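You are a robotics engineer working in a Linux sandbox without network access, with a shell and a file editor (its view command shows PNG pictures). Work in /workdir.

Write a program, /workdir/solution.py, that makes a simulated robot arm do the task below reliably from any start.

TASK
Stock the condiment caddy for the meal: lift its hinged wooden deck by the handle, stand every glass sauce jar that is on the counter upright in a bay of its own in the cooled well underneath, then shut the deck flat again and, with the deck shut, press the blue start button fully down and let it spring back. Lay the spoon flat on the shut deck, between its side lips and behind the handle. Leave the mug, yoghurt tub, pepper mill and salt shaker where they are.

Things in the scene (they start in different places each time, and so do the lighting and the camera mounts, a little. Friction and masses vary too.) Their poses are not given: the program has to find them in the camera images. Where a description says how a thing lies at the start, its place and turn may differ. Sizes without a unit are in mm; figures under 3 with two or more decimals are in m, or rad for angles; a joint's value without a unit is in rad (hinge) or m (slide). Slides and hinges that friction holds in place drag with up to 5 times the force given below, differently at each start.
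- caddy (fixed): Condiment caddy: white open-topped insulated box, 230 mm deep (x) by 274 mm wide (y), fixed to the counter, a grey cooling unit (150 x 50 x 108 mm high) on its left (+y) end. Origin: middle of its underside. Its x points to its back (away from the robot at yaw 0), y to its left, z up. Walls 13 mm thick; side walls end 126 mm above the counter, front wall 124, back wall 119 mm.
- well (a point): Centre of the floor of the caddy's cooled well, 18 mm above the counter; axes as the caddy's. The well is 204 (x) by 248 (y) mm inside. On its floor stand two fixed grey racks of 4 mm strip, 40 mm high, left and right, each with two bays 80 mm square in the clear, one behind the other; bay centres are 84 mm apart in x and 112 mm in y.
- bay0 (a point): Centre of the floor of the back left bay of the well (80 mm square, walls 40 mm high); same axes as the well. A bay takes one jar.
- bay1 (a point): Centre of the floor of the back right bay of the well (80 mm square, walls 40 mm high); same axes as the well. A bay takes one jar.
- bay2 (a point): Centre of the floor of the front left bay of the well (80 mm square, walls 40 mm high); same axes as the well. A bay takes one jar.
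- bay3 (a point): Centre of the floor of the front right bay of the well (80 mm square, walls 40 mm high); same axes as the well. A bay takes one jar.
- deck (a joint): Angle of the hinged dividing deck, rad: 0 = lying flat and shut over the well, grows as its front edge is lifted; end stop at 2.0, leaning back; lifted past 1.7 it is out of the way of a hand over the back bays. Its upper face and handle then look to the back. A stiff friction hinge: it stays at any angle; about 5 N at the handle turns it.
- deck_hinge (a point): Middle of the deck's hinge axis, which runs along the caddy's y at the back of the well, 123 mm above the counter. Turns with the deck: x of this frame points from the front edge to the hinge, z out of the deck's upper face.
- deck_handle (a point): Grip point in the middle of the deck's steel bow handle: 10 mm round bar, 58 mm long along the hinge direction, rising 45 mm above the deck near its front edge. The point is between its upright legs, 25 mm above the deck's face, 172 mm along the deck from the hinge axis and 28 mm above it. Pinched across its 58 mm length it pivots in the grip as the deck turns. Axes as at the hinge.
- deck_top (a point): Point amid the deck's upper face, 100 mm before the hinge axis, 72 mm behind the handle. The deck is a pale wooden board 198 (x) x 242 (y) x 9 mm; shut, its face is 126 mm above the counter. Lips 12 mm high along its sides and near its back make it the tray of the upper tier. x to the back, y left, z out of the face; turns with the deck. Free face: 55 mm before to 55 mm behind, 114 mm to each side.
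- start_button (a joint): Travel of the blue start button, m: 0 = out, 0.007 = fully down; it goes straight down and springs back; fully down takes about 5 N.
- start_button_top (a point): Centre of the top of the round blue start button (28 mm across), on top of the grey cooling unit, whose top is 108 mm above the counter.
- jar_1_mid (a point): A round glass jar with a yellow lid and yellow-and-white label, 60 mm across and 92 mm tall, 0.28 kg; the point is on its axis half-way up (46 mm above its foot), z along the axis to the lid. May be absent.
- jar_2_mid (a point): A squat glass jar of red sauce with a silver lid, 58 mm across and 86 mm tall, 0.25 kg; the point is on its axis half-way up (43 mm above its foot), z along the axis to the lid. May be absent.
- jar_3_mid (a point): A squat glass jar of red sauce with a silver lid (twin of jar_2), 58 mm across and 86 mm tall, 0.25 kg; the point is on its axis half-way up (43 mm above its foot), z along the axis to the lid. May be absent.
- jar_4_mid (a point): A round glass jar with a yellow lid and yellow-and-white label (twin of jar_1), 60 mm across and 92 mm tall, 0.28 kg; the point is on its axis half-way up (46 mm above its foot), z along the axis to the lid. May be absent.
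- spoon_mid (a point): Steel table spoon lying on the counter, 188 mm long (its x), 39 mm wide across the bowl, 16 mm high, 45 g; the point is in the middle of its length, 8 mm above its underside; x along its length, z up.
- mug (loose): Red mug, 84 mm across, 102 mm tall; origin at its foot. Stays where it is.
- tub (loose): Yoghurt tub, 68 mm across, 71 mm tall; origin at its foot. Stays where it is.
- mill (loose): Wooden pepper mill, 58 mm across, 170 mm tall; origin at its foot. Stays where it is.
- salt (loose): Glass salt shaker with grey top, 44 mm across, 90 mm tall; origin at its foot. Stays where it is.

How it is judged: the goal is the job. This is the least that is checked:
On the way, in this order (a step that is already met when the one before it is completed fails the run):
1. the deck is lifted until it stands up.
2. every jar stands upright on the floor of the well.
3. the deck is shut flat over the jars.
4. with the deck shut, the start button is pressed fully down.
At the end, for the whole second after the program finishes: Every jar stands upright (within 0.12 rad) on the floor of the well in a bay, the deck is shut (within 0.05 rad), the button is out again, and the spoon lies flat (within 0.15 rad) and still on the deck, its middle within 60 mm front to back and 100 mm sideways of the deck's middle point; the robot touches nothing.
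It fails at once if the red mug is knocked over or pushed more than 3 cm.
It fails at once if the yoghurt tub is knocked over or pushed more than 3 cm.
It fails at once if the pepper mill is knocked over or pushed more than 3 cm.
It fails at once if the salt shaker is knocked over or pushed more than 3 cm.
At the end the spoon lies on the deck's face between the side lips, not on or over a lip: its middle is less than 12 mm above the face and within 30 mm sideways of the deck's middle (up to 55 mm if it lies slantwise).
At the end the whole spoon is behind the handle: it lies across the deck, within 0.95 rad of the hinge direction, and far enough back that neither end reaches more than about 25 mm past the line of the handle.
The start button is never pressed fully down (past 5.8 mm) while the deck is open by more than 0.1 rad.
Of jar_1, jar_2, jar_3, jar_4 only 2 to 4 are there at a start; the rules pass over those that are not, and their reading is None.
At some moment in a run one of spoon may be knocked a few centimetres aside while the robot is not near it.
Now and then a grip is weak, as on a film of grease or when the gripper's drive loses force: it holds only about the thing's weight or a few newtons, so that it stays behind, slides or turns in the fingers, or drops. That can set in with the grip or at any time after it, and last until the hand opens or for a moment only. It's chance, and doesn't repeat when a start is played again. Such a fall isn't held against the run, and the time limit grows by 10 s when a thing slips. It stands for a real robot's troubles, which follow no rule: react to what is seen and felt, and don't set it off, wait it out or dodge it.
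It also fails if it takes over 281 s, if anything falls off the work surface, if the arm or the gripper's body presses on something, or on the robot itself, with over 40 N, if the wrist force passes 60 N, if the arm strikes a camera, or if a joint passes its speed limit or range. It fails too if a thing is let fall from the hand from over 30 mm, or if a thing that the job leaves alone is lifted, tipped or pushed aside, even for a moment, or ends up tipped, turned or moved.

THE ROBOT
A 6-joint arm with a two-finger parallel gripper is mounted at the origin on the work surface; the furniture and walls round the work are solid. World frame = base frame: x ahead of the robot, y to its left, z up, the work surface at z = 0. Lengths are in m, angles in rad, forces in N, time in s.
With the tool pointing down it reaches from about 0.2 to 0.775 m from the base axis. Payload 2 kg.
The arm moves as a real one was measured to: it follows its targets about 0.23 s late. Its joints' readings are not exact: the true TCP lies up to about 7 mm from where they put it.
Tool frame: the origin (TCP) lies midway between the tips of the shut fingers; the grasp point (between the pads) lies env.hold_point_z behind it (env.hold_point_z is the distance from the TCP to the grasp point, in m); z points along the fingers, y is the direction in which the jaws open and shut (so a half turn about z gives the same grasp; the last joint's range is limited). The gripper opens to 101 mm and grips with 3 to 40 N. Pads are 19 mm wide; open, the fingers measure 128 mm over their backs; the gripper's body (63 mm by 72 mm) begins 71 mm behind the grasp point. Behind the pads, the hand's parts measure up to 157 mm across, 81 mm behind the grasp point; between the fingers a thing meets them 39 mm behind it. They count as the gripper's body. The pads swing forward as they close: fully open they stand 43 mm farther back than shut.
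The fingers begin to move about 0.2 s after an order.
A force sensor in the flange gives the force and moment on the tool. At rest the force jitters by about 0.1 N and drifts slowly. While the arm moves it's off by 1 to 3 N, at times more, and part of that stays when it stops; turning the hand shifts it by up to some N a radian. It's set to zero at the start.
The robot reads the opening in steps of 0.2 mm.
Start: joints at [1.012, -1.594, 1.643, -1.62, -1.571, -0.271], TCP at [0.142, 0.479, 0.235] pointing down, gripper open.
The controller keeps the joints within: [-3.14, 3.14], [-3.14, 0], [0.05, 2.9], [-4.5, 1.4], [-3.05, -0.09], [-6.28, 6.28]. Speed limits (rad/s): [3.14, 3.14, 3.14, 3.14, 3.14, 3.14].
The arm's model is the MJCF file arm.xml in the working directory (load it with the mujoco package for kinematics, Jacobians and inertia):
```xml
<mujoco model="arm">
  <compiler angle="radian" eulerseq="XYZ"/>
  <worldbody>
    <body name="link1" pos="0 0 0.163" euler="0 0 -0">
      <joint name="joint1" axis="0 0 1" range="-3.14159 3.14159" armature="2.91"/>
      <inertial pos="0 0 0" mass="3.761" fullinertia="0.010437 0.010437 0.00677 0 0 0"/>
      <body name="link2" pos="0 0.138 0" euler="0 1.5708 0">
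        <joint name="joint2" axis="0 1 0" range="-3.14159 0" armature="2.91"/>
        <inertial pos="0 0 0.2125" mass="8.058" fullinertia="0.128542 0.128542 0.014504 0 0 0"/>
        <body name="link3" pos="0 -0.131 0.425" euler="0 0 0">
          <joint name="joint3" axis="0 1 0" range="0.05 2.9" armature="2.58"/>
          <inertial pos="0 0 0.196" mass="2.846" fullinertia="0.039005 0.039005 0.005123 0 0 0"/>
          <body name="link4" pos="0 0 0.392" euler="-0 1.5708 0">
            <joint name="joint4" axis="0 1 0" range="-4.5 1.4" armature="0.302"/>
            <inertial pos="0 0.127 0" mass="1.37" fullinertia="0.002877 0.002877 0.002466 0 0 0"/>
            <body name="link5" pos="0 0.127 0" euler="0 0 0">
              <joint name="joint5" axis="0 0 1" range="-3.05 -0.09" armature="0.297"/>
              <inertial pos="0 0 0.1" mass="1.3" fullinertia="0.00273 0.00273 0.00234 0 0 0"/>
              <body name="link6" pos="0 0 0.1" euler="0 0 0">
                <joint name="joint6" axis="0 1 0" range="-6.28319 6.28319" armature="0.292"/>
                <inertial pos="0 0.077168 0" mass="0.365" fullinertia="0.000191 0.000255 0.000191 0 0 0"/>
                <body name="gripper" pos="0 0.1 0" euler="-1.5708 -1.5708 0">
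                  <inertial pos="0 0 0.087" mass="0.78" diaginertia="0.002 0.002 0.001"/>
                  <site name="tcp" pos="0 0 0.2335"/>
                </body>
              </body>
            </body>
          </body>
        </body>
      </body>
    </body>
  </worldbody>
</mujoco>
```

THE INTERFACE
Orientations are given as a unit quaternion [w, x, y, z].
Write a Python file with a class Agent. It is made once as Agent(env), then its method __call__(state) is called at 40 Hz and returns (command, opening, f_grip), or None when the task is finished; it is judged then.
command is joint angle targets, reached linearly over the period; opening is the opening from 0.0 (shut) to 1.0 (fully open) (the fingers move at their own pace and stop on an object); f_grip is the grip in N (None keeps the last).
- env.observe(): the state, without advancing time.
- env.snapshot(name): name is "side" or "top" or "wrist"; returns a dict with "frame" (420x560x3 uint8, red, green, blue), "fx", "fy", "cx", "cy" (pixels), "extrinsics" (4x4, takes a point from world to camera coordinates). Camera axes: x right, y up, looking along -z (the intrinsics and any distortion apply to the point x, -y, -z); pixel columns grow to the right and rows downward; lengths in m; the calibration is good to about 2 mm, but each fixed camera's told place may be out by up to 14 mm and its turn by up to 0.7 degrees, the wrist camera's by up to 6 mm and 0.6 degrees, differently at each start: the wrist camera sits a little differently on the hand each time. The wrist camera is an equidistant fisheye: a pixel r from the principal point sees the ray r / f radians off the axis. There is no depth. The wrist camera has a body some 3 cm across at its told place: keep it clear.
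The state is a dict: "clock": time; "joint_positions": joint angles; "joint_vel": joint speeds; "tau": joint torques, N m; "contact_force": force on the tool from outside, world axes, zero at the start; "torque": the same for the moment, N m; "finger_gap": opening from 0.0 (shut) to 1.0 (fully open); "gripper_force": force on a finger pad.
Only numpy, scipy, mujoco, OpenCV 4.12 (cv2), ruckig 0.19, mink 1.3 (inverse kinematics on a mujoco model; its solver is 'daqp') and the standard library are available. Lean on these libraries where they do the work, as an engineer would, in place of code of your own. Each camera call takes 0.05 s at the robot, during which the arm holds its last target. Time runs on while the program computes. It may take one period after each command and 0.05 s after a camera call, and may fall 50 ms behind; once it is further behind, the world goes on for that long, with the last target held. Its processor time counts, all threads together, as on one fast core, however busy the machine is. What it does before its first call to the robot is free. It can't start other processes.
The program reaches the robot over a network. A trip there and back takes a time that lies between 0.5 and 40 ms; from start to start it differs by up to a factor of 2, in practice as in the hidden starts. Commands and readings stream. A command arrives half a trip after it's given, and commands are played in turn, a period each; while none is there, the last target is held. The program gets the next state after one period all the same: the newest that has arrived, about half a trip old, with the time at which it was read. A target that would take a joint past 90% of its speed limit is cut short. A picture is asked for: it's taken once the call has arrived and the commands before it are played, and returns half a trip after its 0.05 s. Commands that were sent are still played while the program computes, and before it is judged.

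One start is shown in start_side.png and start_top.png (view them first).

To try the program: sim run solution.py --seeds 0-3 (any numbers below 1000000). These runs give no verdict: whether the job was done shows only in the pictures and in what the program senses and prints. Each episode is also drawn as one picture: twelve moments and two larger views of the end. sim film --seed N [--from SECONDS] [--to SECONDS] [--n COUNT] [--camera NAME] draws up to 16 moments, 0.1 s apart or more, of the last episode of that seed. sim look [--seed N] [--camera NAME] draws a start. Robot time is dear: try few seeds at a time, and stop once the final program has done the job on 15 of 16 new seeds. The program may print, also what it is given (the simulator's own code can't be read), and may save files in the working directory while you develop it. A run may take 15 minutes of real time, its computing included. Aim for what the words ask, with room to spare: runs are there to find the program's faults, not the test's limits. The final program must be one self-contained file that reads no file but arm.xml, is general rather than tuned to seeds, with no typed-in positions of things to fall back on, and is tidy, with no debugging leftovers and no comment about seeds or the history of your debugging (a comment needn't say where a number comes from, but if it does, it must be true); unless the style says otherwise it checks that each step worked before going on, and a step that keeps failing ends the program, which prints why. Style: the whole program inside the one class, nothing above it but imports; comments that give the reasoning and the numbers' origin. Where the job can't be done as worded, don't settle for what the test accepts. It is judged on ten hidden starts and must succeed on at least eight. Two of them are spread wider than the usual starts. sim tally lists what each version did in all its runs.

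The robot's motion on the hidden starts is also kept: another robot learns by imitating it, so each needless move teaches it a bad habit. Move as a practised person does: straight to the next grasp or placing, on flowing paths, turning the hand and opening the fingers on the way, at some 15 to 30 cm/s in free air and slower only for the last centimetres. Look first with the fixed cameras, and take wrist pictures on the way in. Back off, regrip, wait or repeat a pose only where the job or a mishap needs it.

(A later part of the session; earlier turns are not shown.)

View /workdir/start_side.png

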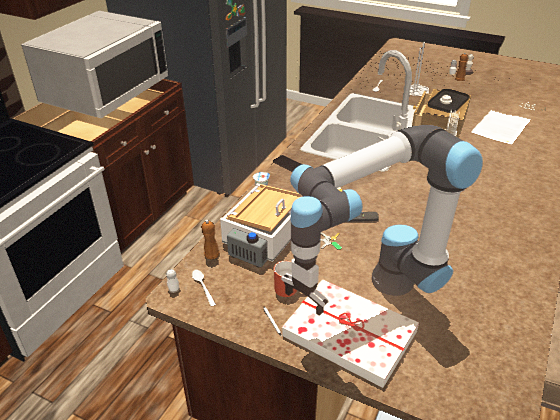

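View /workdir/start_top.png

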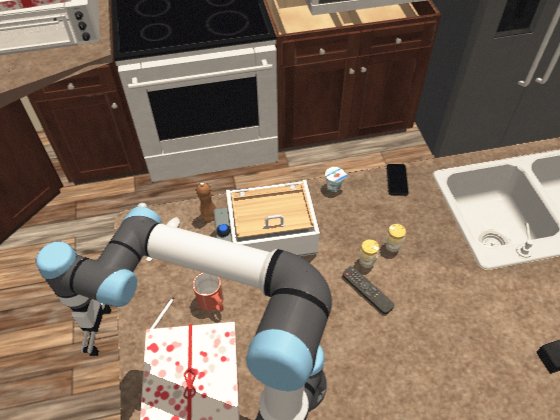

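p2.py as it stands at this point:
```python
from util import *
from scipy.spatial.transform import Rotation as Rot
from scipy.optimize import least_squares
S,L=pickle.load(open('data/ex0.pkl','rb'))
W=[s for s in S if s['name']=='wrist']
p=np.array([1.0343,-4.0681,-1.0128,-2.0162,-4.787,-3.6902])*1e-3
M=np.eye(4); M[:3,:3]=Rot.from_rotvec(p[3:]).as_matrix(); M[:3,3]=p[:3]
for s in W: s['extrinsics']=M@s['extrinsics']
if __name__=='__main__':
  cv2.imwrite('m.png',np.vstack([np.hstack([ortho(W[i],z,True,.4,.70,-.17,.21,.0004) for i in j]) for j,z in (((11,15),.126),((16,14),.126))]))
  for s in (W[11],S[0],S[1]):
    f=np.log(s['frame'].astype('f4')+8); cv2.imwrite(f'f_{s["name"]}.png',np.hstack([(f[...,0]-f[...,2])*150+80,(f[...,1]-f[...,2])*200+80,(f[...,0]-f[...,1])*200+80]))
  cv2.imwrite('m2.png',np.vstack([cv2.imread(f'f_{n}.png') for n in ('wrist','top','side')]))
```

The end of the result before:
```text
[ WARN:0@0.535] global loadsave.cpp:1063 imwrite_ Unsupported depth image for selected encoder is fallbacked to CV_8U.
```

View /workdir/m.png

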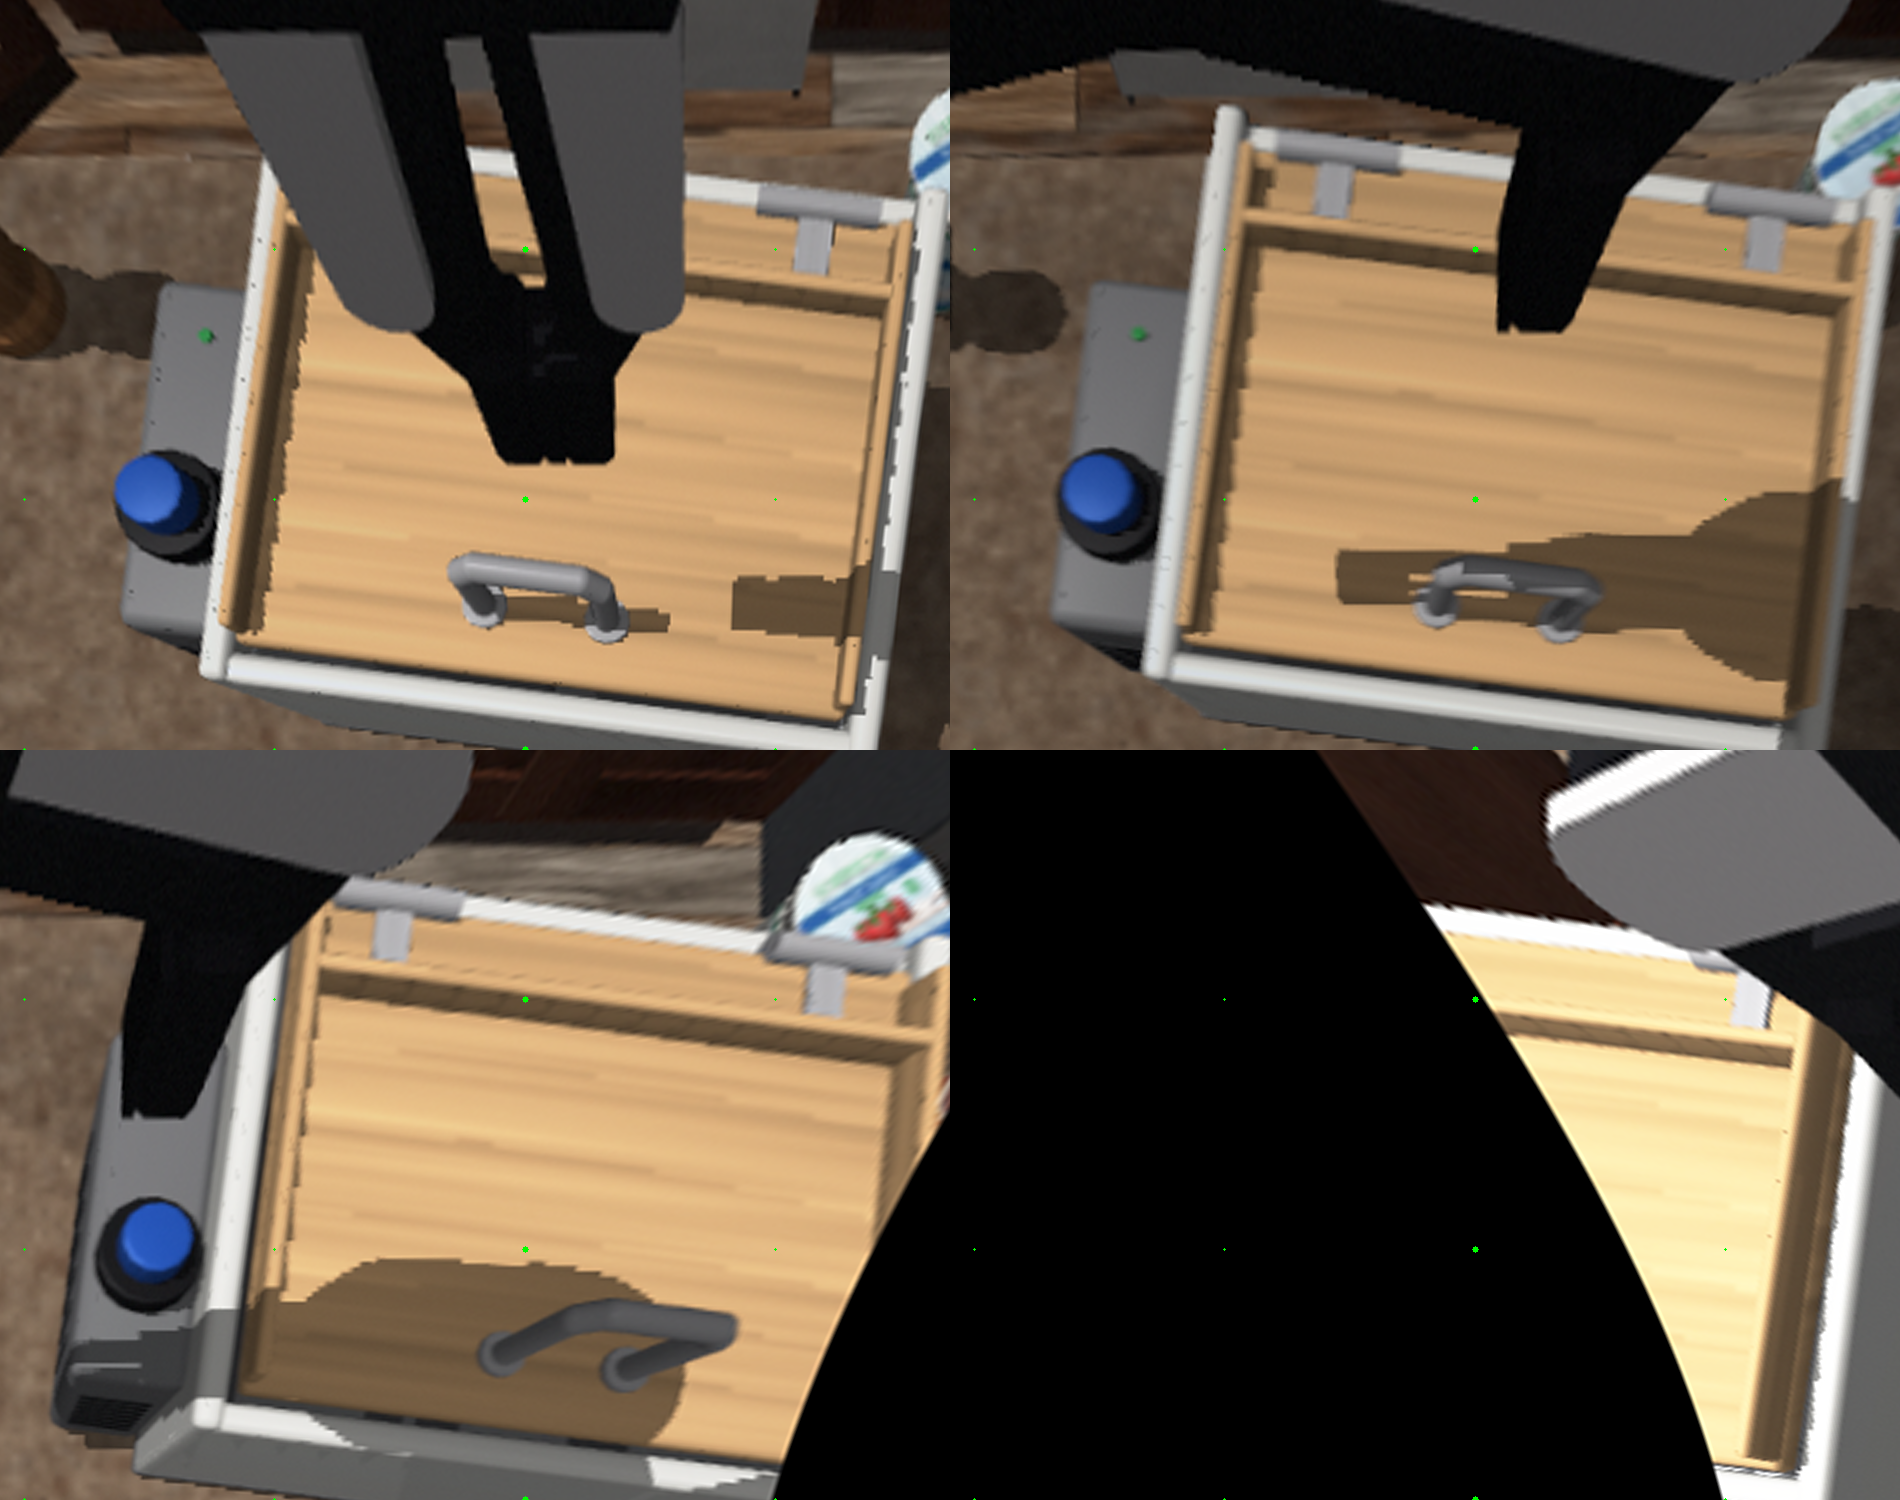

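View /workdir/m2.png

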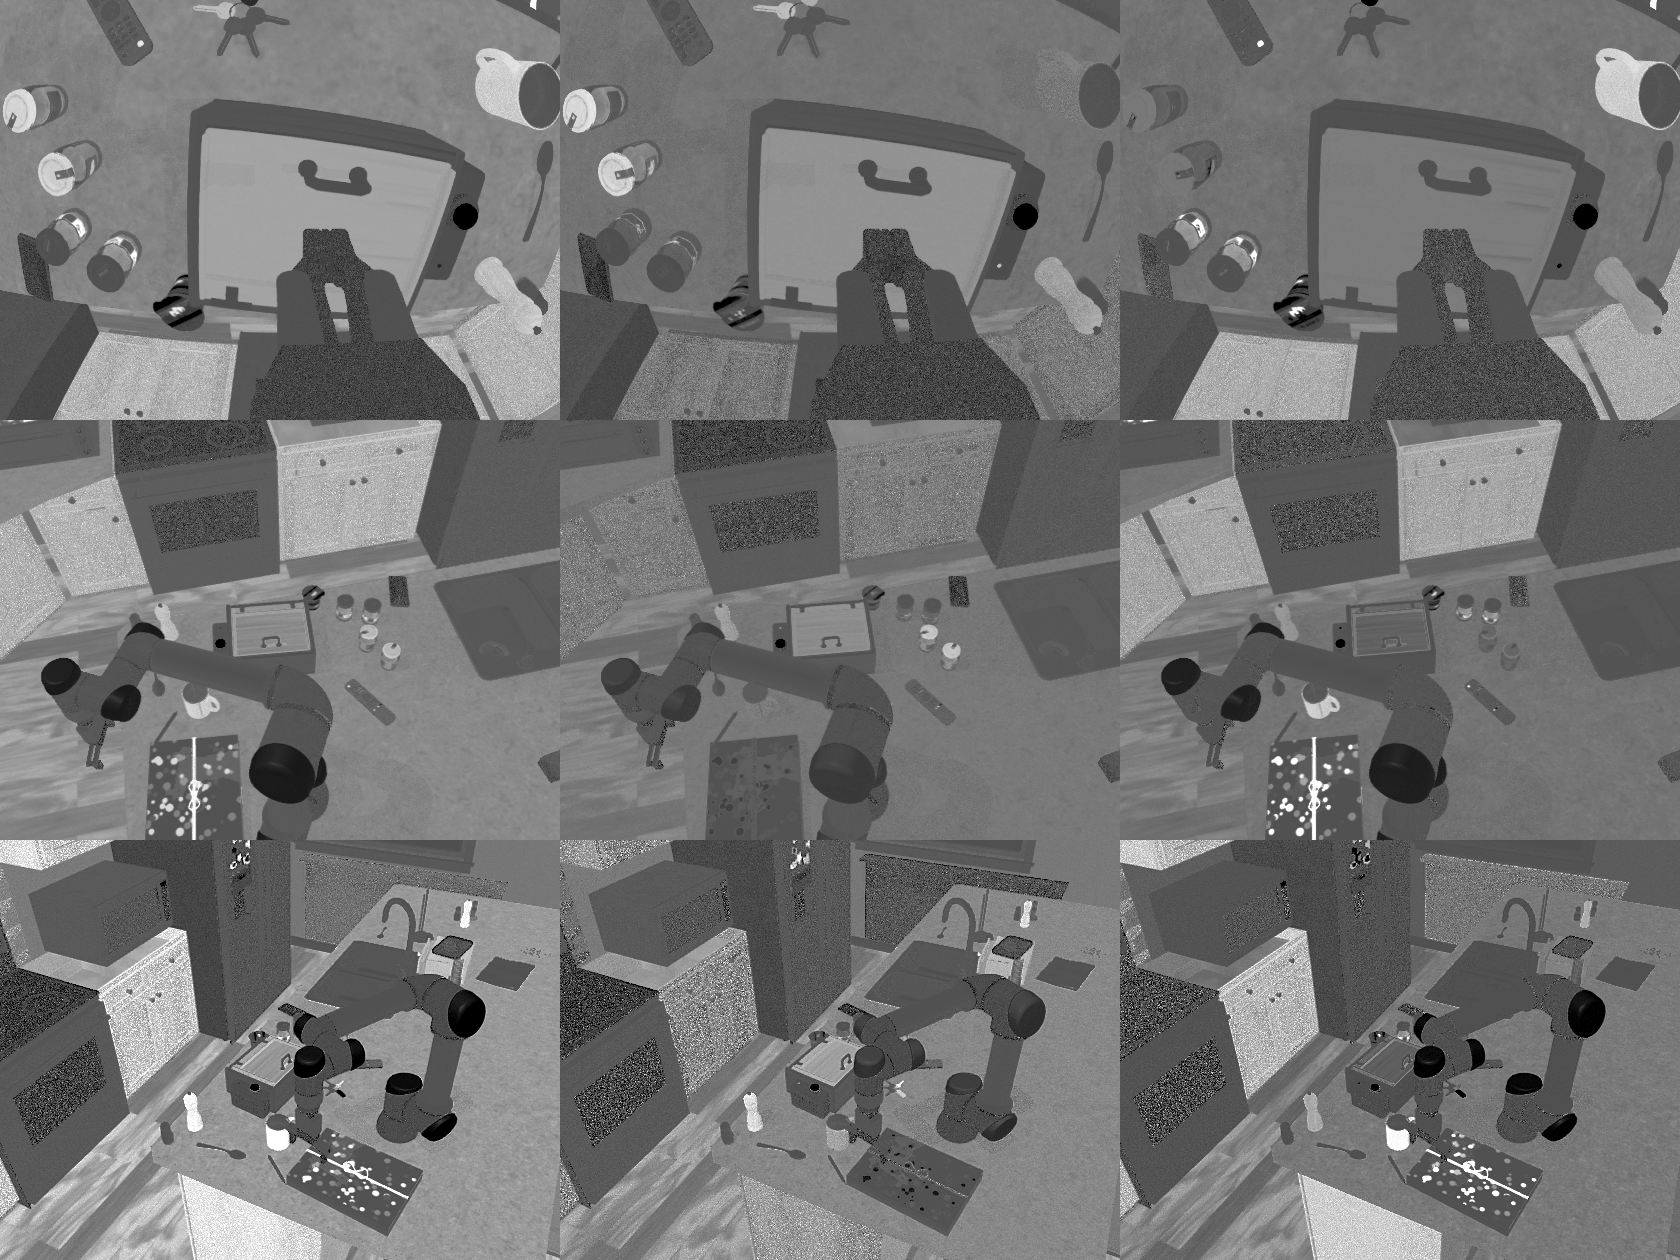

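```bash
cd /workdir; cat > p3.py <<'E'
from p2 import *
def samp(F,uv): return cv2.remap(F,uv[...,0].astype('f4'),uv[...,1].astype('f4'),cv2.INTER_LINEAR,borderMode=cv2.BORDER_REPLICATE)
def find(F,uv,n,R):
    s=np.arange(-R-1,R+1.01,.5); v=samp(F,uv[:,None]+n[:,None]*s[None,:,None]); g=v[:,3:]-v[:,:-3]; s=(s[3:]+s[:-3])/2
    i=g.argmax(1).clip(1,len(s)-2); k=np.arange(len(i)); a,b,c=g[k,i-1],g[k,i],g[k,i+1]
    return uv+n*(s[i]+.25*np.clip((a-c)/np.minimum(a-2*b+c,-1e-6),-1,1))[:,None],b
def parts(g):
    hx,rw,ru,fx,bx,lipy,liph,ux,uy,hb,leg=g
    return np.array([[0,0,0,130.5,63,115,6.5,63,rw],[0,0,0,-130.5,63,115,6.5,63,rw],[0,0,-108.5,0,62,6.5,130,62,rw],[0,0,108.5,0,59.5,6.5,130,59.5,rw],
     [0,0,0,0,9,108,130,9,0],[0,0,ux,uy,54,75,25,54,ru],
     [1,1,(fx+bx)/2,0,-1.5,(bx-fx)/2,121,4.5,2],[1,1,-105,lipy,liph,93,3.5,6,2],[1,1,-105,-lipy,liph,93,3.5,6,2],
     [1,0,-172,leg,22,5,5,19,5],[1,0,-172,-leg,22,5,5,19,5],[1,0,-172,0,hb,5,23,5,5]],float)
g0=np.array([107,5,5,-205,-7,117.5,9,0,162,43,24.])
def frames(c,g):
    R=Rot.from_euler('z',c[3]).as_matrix(); return np.array([R,R@Rot.from_euler('y',c[4]).as_matrix()]),np.array([c[:3],c[:3]+R@[g[0]/1e3,0,.123]])
def build(c,g,eye):
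    A=parts(g); Rs,ts=frames(c,g); k=A[:,0].astype(int); ce=A[:,2:5]/1e3; h=A[:,5:8]/1e3; r=A[:,8]/1e3
    e=np.einsum('bji,bj->bi',Rs[k],eye-ts[k])-ce; out=[]
    for b in range(len(A)):
        if r[b]==0: continue
        core=h[b]-r[b]
        for ax in range(3):
            if core[ax]<.008: continue
            i,j=(ax+1)%3,(ax+2)%3; v=np.array([e[b,i],e[b,j]])
            for sg in (1,-1):
                n=sg*np.array([-v[1],v[0]])/np.hypot(*v)
                for _ in range(2):
                    w=v-np.sign(n)*core[[i,j]]-n*r[b]; n=sg*np.array([-w[1],w[0]])/np.hypot(*w)
                for u in np.linspace(-.9,.9,max(4,int(core[ax]/.005))):
                    s=np.zeros(3); s[ax]=u; s[[i,j]]=np.sign(n); N=np.zeros(3); N[[i,j]]=n; out.append(np.r_[b,s,N,np.eye(3)[ax]])
    out=np.array(out); b=out[:,0].astype(int)
    P=place(out,c,g); N=np.einsum('nij,nj->ni',Rs[k[b]],out[:,4:7])
    def cast(Q):
        d=np.einsum('bji,nj->nbi',Rs[k],Q-eye); t1=(-h-e)/d; t2=(h-e)/d; lo=np.minimum(t1,t2).max(2); hi=np.maximum(t1,t2).min(2)
        t=np.where(lo<hi,lo,np.inf); t[np.arange(len(b)),b]=np.inf; return t.min(1),t.argmin(1)
    to,bo=cast(P+.003*N); ti,bi=cast(P-.002*N)
    tone=np.array([0,2.]); own=tone[A[b,1].astype(int)]; back=np.where(np.isfinite(to),tone[A[bo,1].astype(int)],1)
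    ok=(to>.97)&(ti>.99)&(own!=back)
    return out[ok],(N*np.sign(back-own)[:,None])[ok],np.einsum('nij,nj->ni',Rs[k[b]],out[:,7:])[ok]
def place(o,c,g):
    A=parts(g); Rs,ts=frames(c,g); b=o[:,0].astype(int); k=A[b,0].astype(int)
    l=(A[b,2:5]+o[:,1:4]*(A[b,5:8]-A[b,8:9])+o[:,4:7]*A[b,8:9])/1e3
    return np.einsum('nij,nj->ni',Rs[k],l)+ts[k]
def meas(s,c,g,R):
    f=np.log(s['frame'].astype('f4')+8); F=(f[...,0]+f[...,1])/2-f[...,2]
    o,N,T=build(c,g,np.linalg.inv(s['extrinsics'])[:3,3]); P=place(o,c,g)
    uv=proj(s,P,1); t=proj(s,P+T*1e-3,1)-uv; n=np.stack([-t[:,1],t[:,0]],1); n/=np.linalg.norm(n,axis=1)[:,None]; n*=np.sign(((proj(s,P+N*1e-3,1)-uv)*n).sum(1))[:,None]
    h,w=find(F,uv,n,R); V=s['frame'].max(2).astype('f4')
    ok=(w>.08)&(uv>4).all(1)&(uv<[555,415]).all(1)&(samp(V,np.stack([h+3*n,h-3*n],1)).min(1)>25)
    return o[ok],h[ok],n[ok]
if __name__=='__main__':
  use=[W[i] for i in (4,5,11,14,15,16,17)]
  c=np.array([.528,-.017,0,-.115,0]); g=g0.copy()
  for R in (8,5,3,3):
    ms=[meas(s,c,g,R) for s in use]
    fr=1 if R==3 else 0
    def res(z): return np.concatenate([((proj(s,place(o,z[:5],g0+fr*z[5:]*1e3),1)-h)*n).sum(1)/.7 for s,(o,h,n) in zip(use,ms)]+[z[5:]/.003])
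    r=least_squares(res,np.r_[c,(g-g0)/1e3],loss='cauchy'); c=r.x[:5]; g=g0+fr*r.x[5:]*1e3; print(c,g,np.median(np.abs(r.fun))*.7)
  ims=[]
  for s in use:
    o,h,n=meas(s,c,g,3); uv=proj(s,place(o,c,g),1); e=((uv-h)*n).sum(1)
    r=least_squares(lambda z:((proj(s,place(o,z,g),1)-h)*n).sum(1)/.7,c,loss='cauchy'); print((r.x-c)*1e3,len(o),{b:round(float(np.median(e[o[:,0]==b])),1) for b in range(12) if (o[:,0]==b).any()})
    im=cv2.resize(s['frame'][...,::-1],None,fx=2,fy=2)
    for a,b,k in zip(uv,n,e): cv2.circle(im,tuple((a*2+.5).astype(int)),2,(0,255,0) if abs(k)<1 else (0,0,255),-1)
    ims.append(im[100:700,:1000])
    bl=np.argwhere((s['frame'][...,2].astype(int)>2*s['frame'][...,0].astype(int)+30)).astype(float)[:,::-1]; 
    Rs,ts=frames(c,g); u0=proj(s,Rs[0]@[-.035,.162,.125]+ts[0],1); bl=bl[np.linalg.norm(bl-u0,axis=1)<35]; s['btn']=bl.mean(0) if len(bl)>50 else None
  print(least_squares(lambda X:np.concatenate([proj(s,Rs[0]@X+ts[0],1)-s['btn'] for s in use if s['btn'] is not None]),[-.035,.162,.125]))
  cv2.imwrite('m.png',np.vstack([np.hstack([ims[0],ims[2]]),np.hstack([ims[4],ims[5]])]))
E
python p3.py
```

View /workdir/m.png

```text
[ 0.5257 -0.0192  0.005  -0.1268 -0.0151] [ 107.     5.     5.  -205.    -7.   117.5    9.     0.   162.    43.    24. ] 0.8691219700428836
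[ 0.5261 -0.0192  0.005  -0.1275 -0.0499] [ 107.     5.     5.  -205.    -7.   117.5    9.     0.   162.    43.    24. ] 0.9551576270493423
[ 0.5276 -0.019   0.0029 -0.1283 -0.0041] [  99.4416    1.6294    9.2821 -201.5006   -3.4221  119.7644    5.3873   -1.4888  162.3068   41.9904   23.6486] 0.500582175760247
[ 0.5274 -0.0188  0.0031 -0.1287  0.0177] [  96.6697    0.9225    9.7978 -198.1613   -0.7825  120.0827    3.1241   -3.9977  162.3336   42.6543   23.9214] 0.47585275199246596
[ 0.8585 -1.0147  0.103   3.2192  1.4098] 179 {0: 0.6, 1: -0.3, 2: -0.0, 5: 0.3, 6: -0.9, 7: -0.9, 8: 1.4, 9: -0.4, 10: -0.2, 11: -0.7}
[-0.2878  0.0136 -0.2665  0.6969  5.0247] 211 {0: 0.9, 1: -0.5, 2: -0.5, 3: 1.3, 5: 0.2, 6: -0.0, 7: 0.3, 8: -0.3, 9: -1.8, 10: -1.2, 11: 0.2}
[-0.3064  0.0525 -0.0241 -0.7674  3.1322] 191 {0: 0.8, 1: -0.6, 2: -0.5, 3: 1.1, 5: 0.1, 6: -0.0, 7: 0.4, 8: -0.4, 9: -0.8, 10: -1.2, 11: 0.3}
[  1.5273   3.4507  -5.9965 -20.3118   0.9877] 89 {1: 1.6, 2: -1.5, 3: 2.9, 6: -1.3, 8: 0.8}
[-0.2853  1.051   0.3506  0.94    2.9721] 211 {0: -1.0, 1: 0.6, 2: -0.4, 3: 0.9, 5: -1.8, 6: 0.2, 7: 1.0, 8: -0.2, 9: -2.1, 10: 1.3, 11: 0.1}
[ 0.4401  0.0602 -0.3336  1.2823 -1.3794] 190 {0: 0.3, 1: -0.0, 2: 0.0, 3: 0.5, 5: -0.2, 6: -0.2, 7: 0.2, 8: 2.9, 9: -0.2, 10: -1.2, 11: 0.2}
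[ 0.4888 -0.6754 -0.2092  2.1924 -1.072 ] 156 {0: 0.2, 2: 0.4, 3: 0.3, 5: 0.4, 6: -0.1, 7: -0.4, 9: 0.2}
     message: `ftol` termination condition is satisfied.
     success: True
      status: 2
         fun: [ 8.078e-01 -3.217e-01  4.383e-01  5.361e-01  3.471e-01
                5.905e-01 -1.395e+00 -1.233e-01 -3.760e-01 -4.865e-01
                4.851e-01 -2.187e-01]
           x: [-4.623e-02  1.623e-01  1.233e-01]
        cost: 2.164124909939375
         jac: [[-7.489e+01  8.345e+02  3.341e+02]
               [ 8.209e+02 -1.043e+02  4.254e+02]
               ...
               [ 6.944e+01  9.099e+02 -3.762e+02]
               [ 8.934e+02  1.349e+02  4.692e+02]]
        grad: [-9.069e-05 -4.634e-05 -1.247e-04]
  optimality: 0.00012465032099839846
 active_mask: [ 0.000e+00  0.000e+00  0.000e+00]
        nfev: 4
        njev: 4
```

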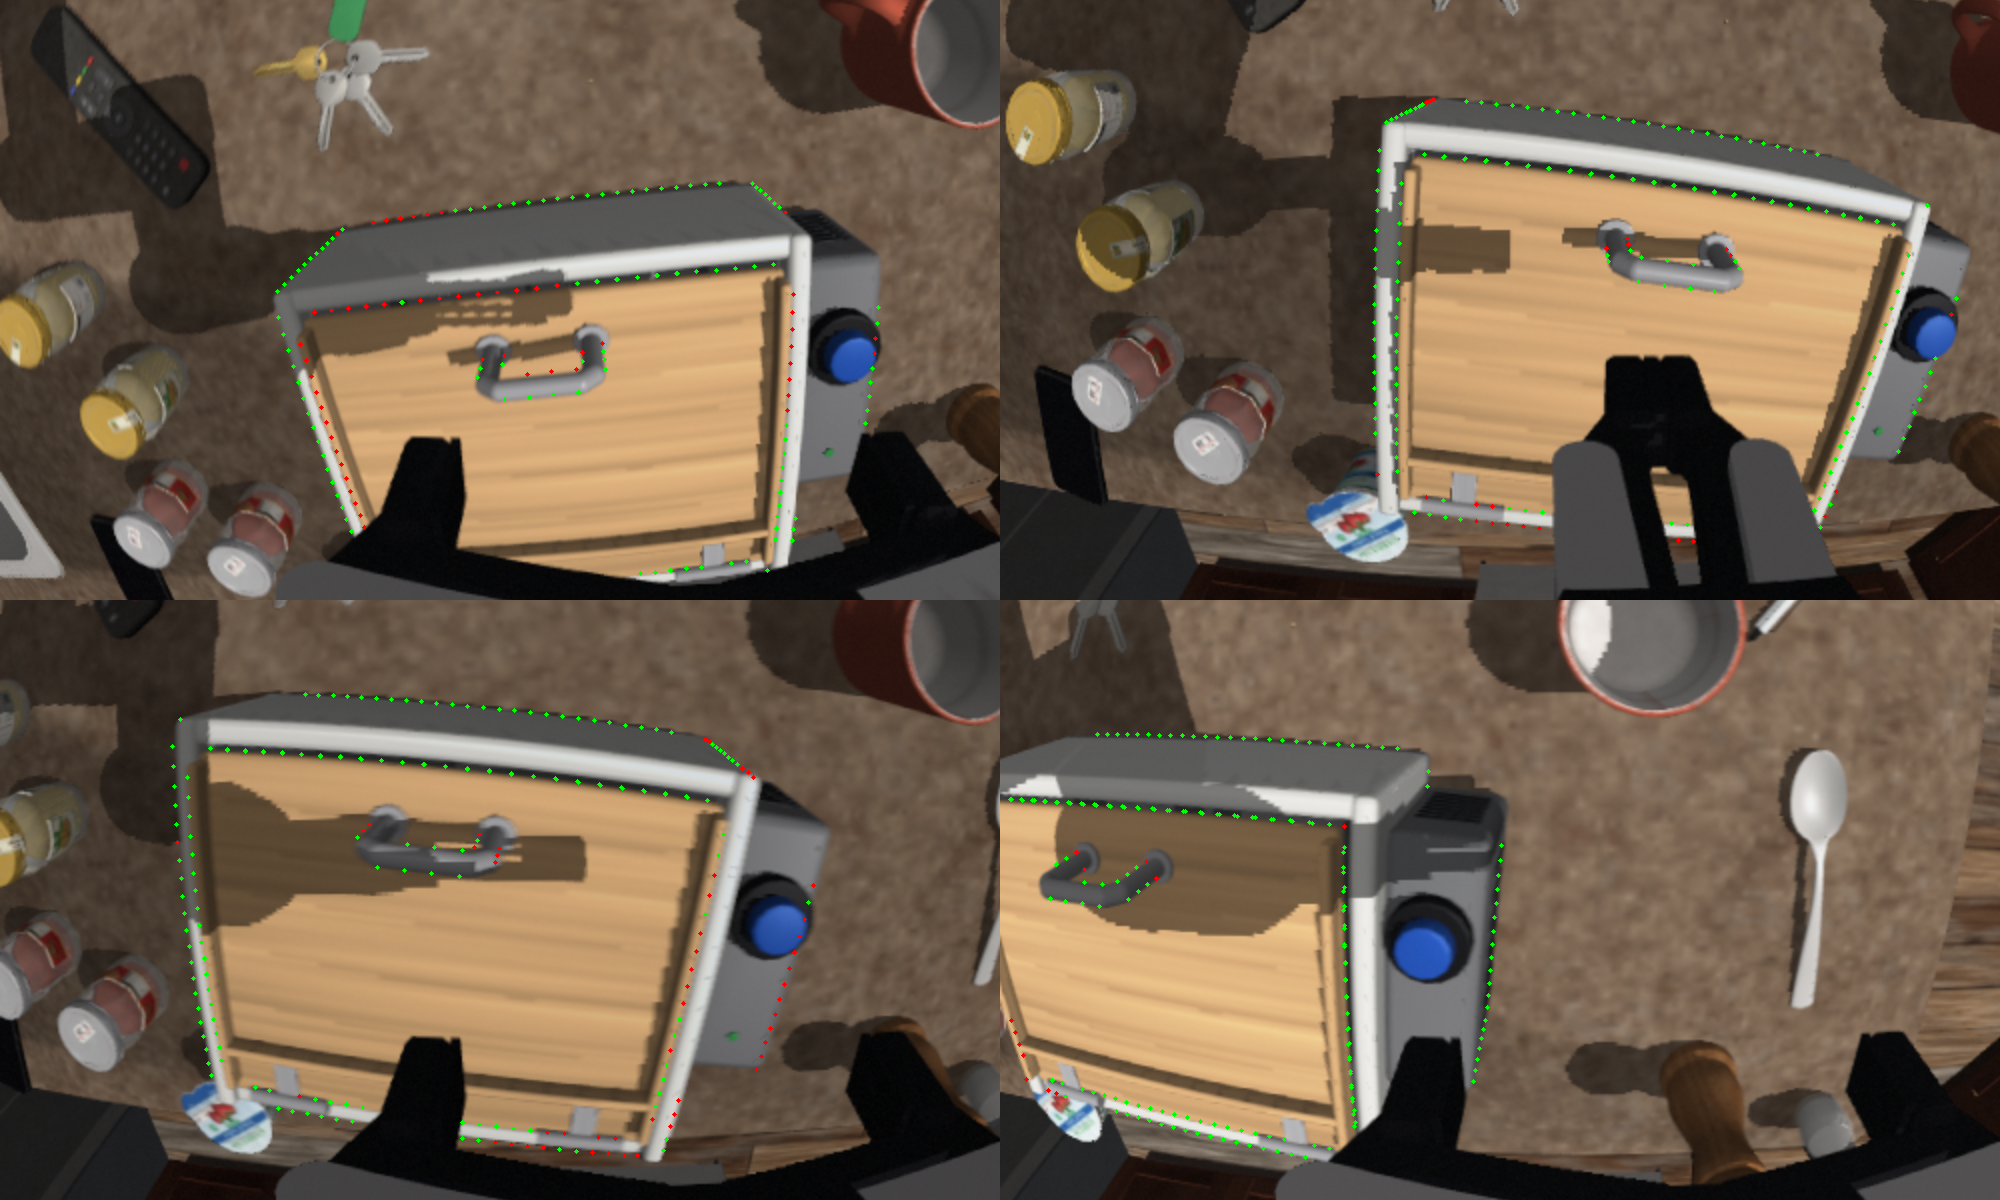

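```bash
cd /workdir; sed -i 's/^g0=.*/g0=np.array([100,3,7,-198,0,117.5,9,-5,162,43,24.])/; s/for R in (8,5,3,3)/for R in (8,5,4,4,3,3,3,3)/; s/\[.528,-.017,0,-.115,0\]/[.5275,-.019,0.003,-.128,0]/' p3.py; python p3.py | head -16; sed -i 's/z\[5:\]\/.003/z[5:]\/.00002/' p3.py; python p3.py | sed -n '8,15p;22p'
```

```text
[ 0.526  -0.019   0.0039 -0.1281 -0.0052] [ 100.     3.     7.  -198.     0.   117.5    9.    -5.   162.    43.    24. ] 0.873156849426433
[ 0.5262 -0.019   0.0039 -0.1285 -0.0068] [ 100.     3.     7.  -198.     0.   117.5    9.    -5.   162.    43.    24. ] 0.899519925791787
[ 0.5262 -0.019   0.004  -0.1287 -0.0071] [ 100.     3.     7.  -198.     0.   117.5    9.    -5.   162.    43.    24. ] 0.8681102610037914
[ 0.5262 -0.019   0.004  -0.1287 -0.007 ] [ 100.     3.     7.  -198.     0.   117.5    9.    -5.   162.    43.    24. ] 0.8651588682034692
[ 0.5273 -0.0187  0.0038 -0.1287  0.0223] [  96.5853    1.3298   11.2351 -198.2451   -1.2327  119.5691    3.14    -16.5705  162.7127   41.3335   23.9549] 0.46333791240827643
[ 0.5274 -0.0188  0.003  -0.1287  0.0235] [  96.3753    0.7984    9.9044 -198.0199   -0.3638  120.105     2.6953  -20.1394  162.7983   41.9584   23.9388] 0.5044662679329174
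[ 0.5274 -0.0187  0.0032 -0.1286  0.0224] [  96.4335    0.9695    9.3033 -198.0552   -0.5556  120.031     2.8066  -20.7598  162.5972   41.9988   23.9712] 0.5119628410432426
[ 0.5274 -0.0188  0.0031 -0.1287  0.0225] [  96.4174    0.9176    9.1442 -198.0341   -0.4872  120.0336    2.8583  -20.7541  162.6405   42.0322   23.9745] 0.507142784428023
[ 0.8302 -1.021   0.0283  3.5262  0.0903] 194 {0: 0.7, 1: -0.3, 2: -0.1, 5: 0.2, 6: -0.8, 7: -0.9, 8: 1.4, 9: -0.2, 10: -0.1, 11: -0.7}
[-0.3077 -0.0879 -0.6848  0.6508  6.1256] 217 {0: 1.1, 1: -0.5, 2: -0.5, 3: 1.2, 5: 0.4, 6: 0.1, 7: 0.2, 8: -0.4, 9: -0.6, 10: -1.9, 11: 0.2}
[-0.3422 -0.0378 -0.3983 -0.5528  4.2453] 200 {0: 0.9, 1: -0.6, 2: -0.5, 3: 1.1, 5: 0.3, 6: 0.1, 7: 0.3, 8: -0.4, 9: -0.5, 10: -2.1, 11: 0.2}
[  1.4311   3.4409  -5.8931 -19.5429  -2.1452] 90 {1: 1.6, 2: -1.5, 3: 2.9, 6: -1.4, 8: 1.1}
[-0.2753  1.0843  0.5322  0.6344  0.8668] 222 {0: -1.1, 1: 0.6, 2: -0.4, 3: 0.9, 5: -1.2, 6: 0.2, 7: 1.0, 8: -0.2, 9: -3.0, 10: 1.5, 11: 0.2}
[ 0.4196  0.1357 -0.2042  1.4755 -3.1951] 191 {0: 0.2, 1: -0.0, 2: 0.0, 3: 0.5, 5: -0.1, 6: 0.0, 7: 0.3, 8: 3.0, 9: -0.2, 10: -0.8, 11: 0.1}
[ 0.4223 -0.5427  0.1499  1.0314 -4.9777] 167 {0: 0.2, 2: 0.4, 3: 0.3, 5: 0.6, 6: 0.1, 7: -0.3, 9: 0.1}
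     message: `ftol` termination condition is satisfied.
[ 0.5275 -0.0193  0.0032 -0.1289  0.0184] [  96.3141    2.9867    7.0006 -197.9951   -0.0046  117.5064    9.0003   -5.0002  162.0011   42.9994   23.9999] 0.49827274129366916
[ 0.6354 -0.2394  1.0639  2.8482 -1.7015] 178 {0: -0.5, 1: -0.7, 2: -0.4, 5: 0.3, 6: -1.0, 7: 0.1, 8: 0.5, 9: -1.2, 10: -1.0, 11: -0.5}
[-0.4163 -0.2397 -0.3445  1.0335  4.5945] 209 {0: 0.1, 1: -0.5, 2: -0.7, 3: 0.7, 5: 0.5, 6: -0.1, 7: -0.1, 8: 0.2, 9: -2.2, 10: -0.1, 11: 0.2}
[-0.3549 -0.2631 -0.0689 -1.0907  1.8712] 190 {0: 0.1, 1: -0.5, 2: -0.7, 3: 0.6, 5: 0.2, 6: -0.0, 7: -0.2, 8: 0.3, 9: -0.3, 10: -2.4, 11: 0.3}
[   0.209     3.806    -4.7371  -12.2885 1053.986 ] 77 {1: 1.0, 2: -1.7, 3: 2.4, 6: -1.7}
[-0.2061  2.209   0.4644  3.2963  1.0195] 210 {0: -2.2, 1: 0.3, 2: -0.7, 3: 0.5, 5: -1.6, 6: 0.1, 7: 2.4, 8: -1.6, 9: -2.2, 10: 1.7, 11: 0.2}
[ 0.3175  0.807   0.3427 -0.8106 -4.4475] 195 {0: 0.2, 2: -0.5, 3: -0.1, 5: -0.7, 6: 0.2, 8: 0.4, 9: -0.5, 10: -0.6, 11: 0.1}
[ 0.356   0.0157  0.3935  0.5366 -7.2569] 153 {0: -0.3, 2: -0.1, 3: -0.3, 5: 0.3, 6: 0.3, 9: 0.1}
           x: [-4.645e-02  1.628e-01  1.232e-01]
```

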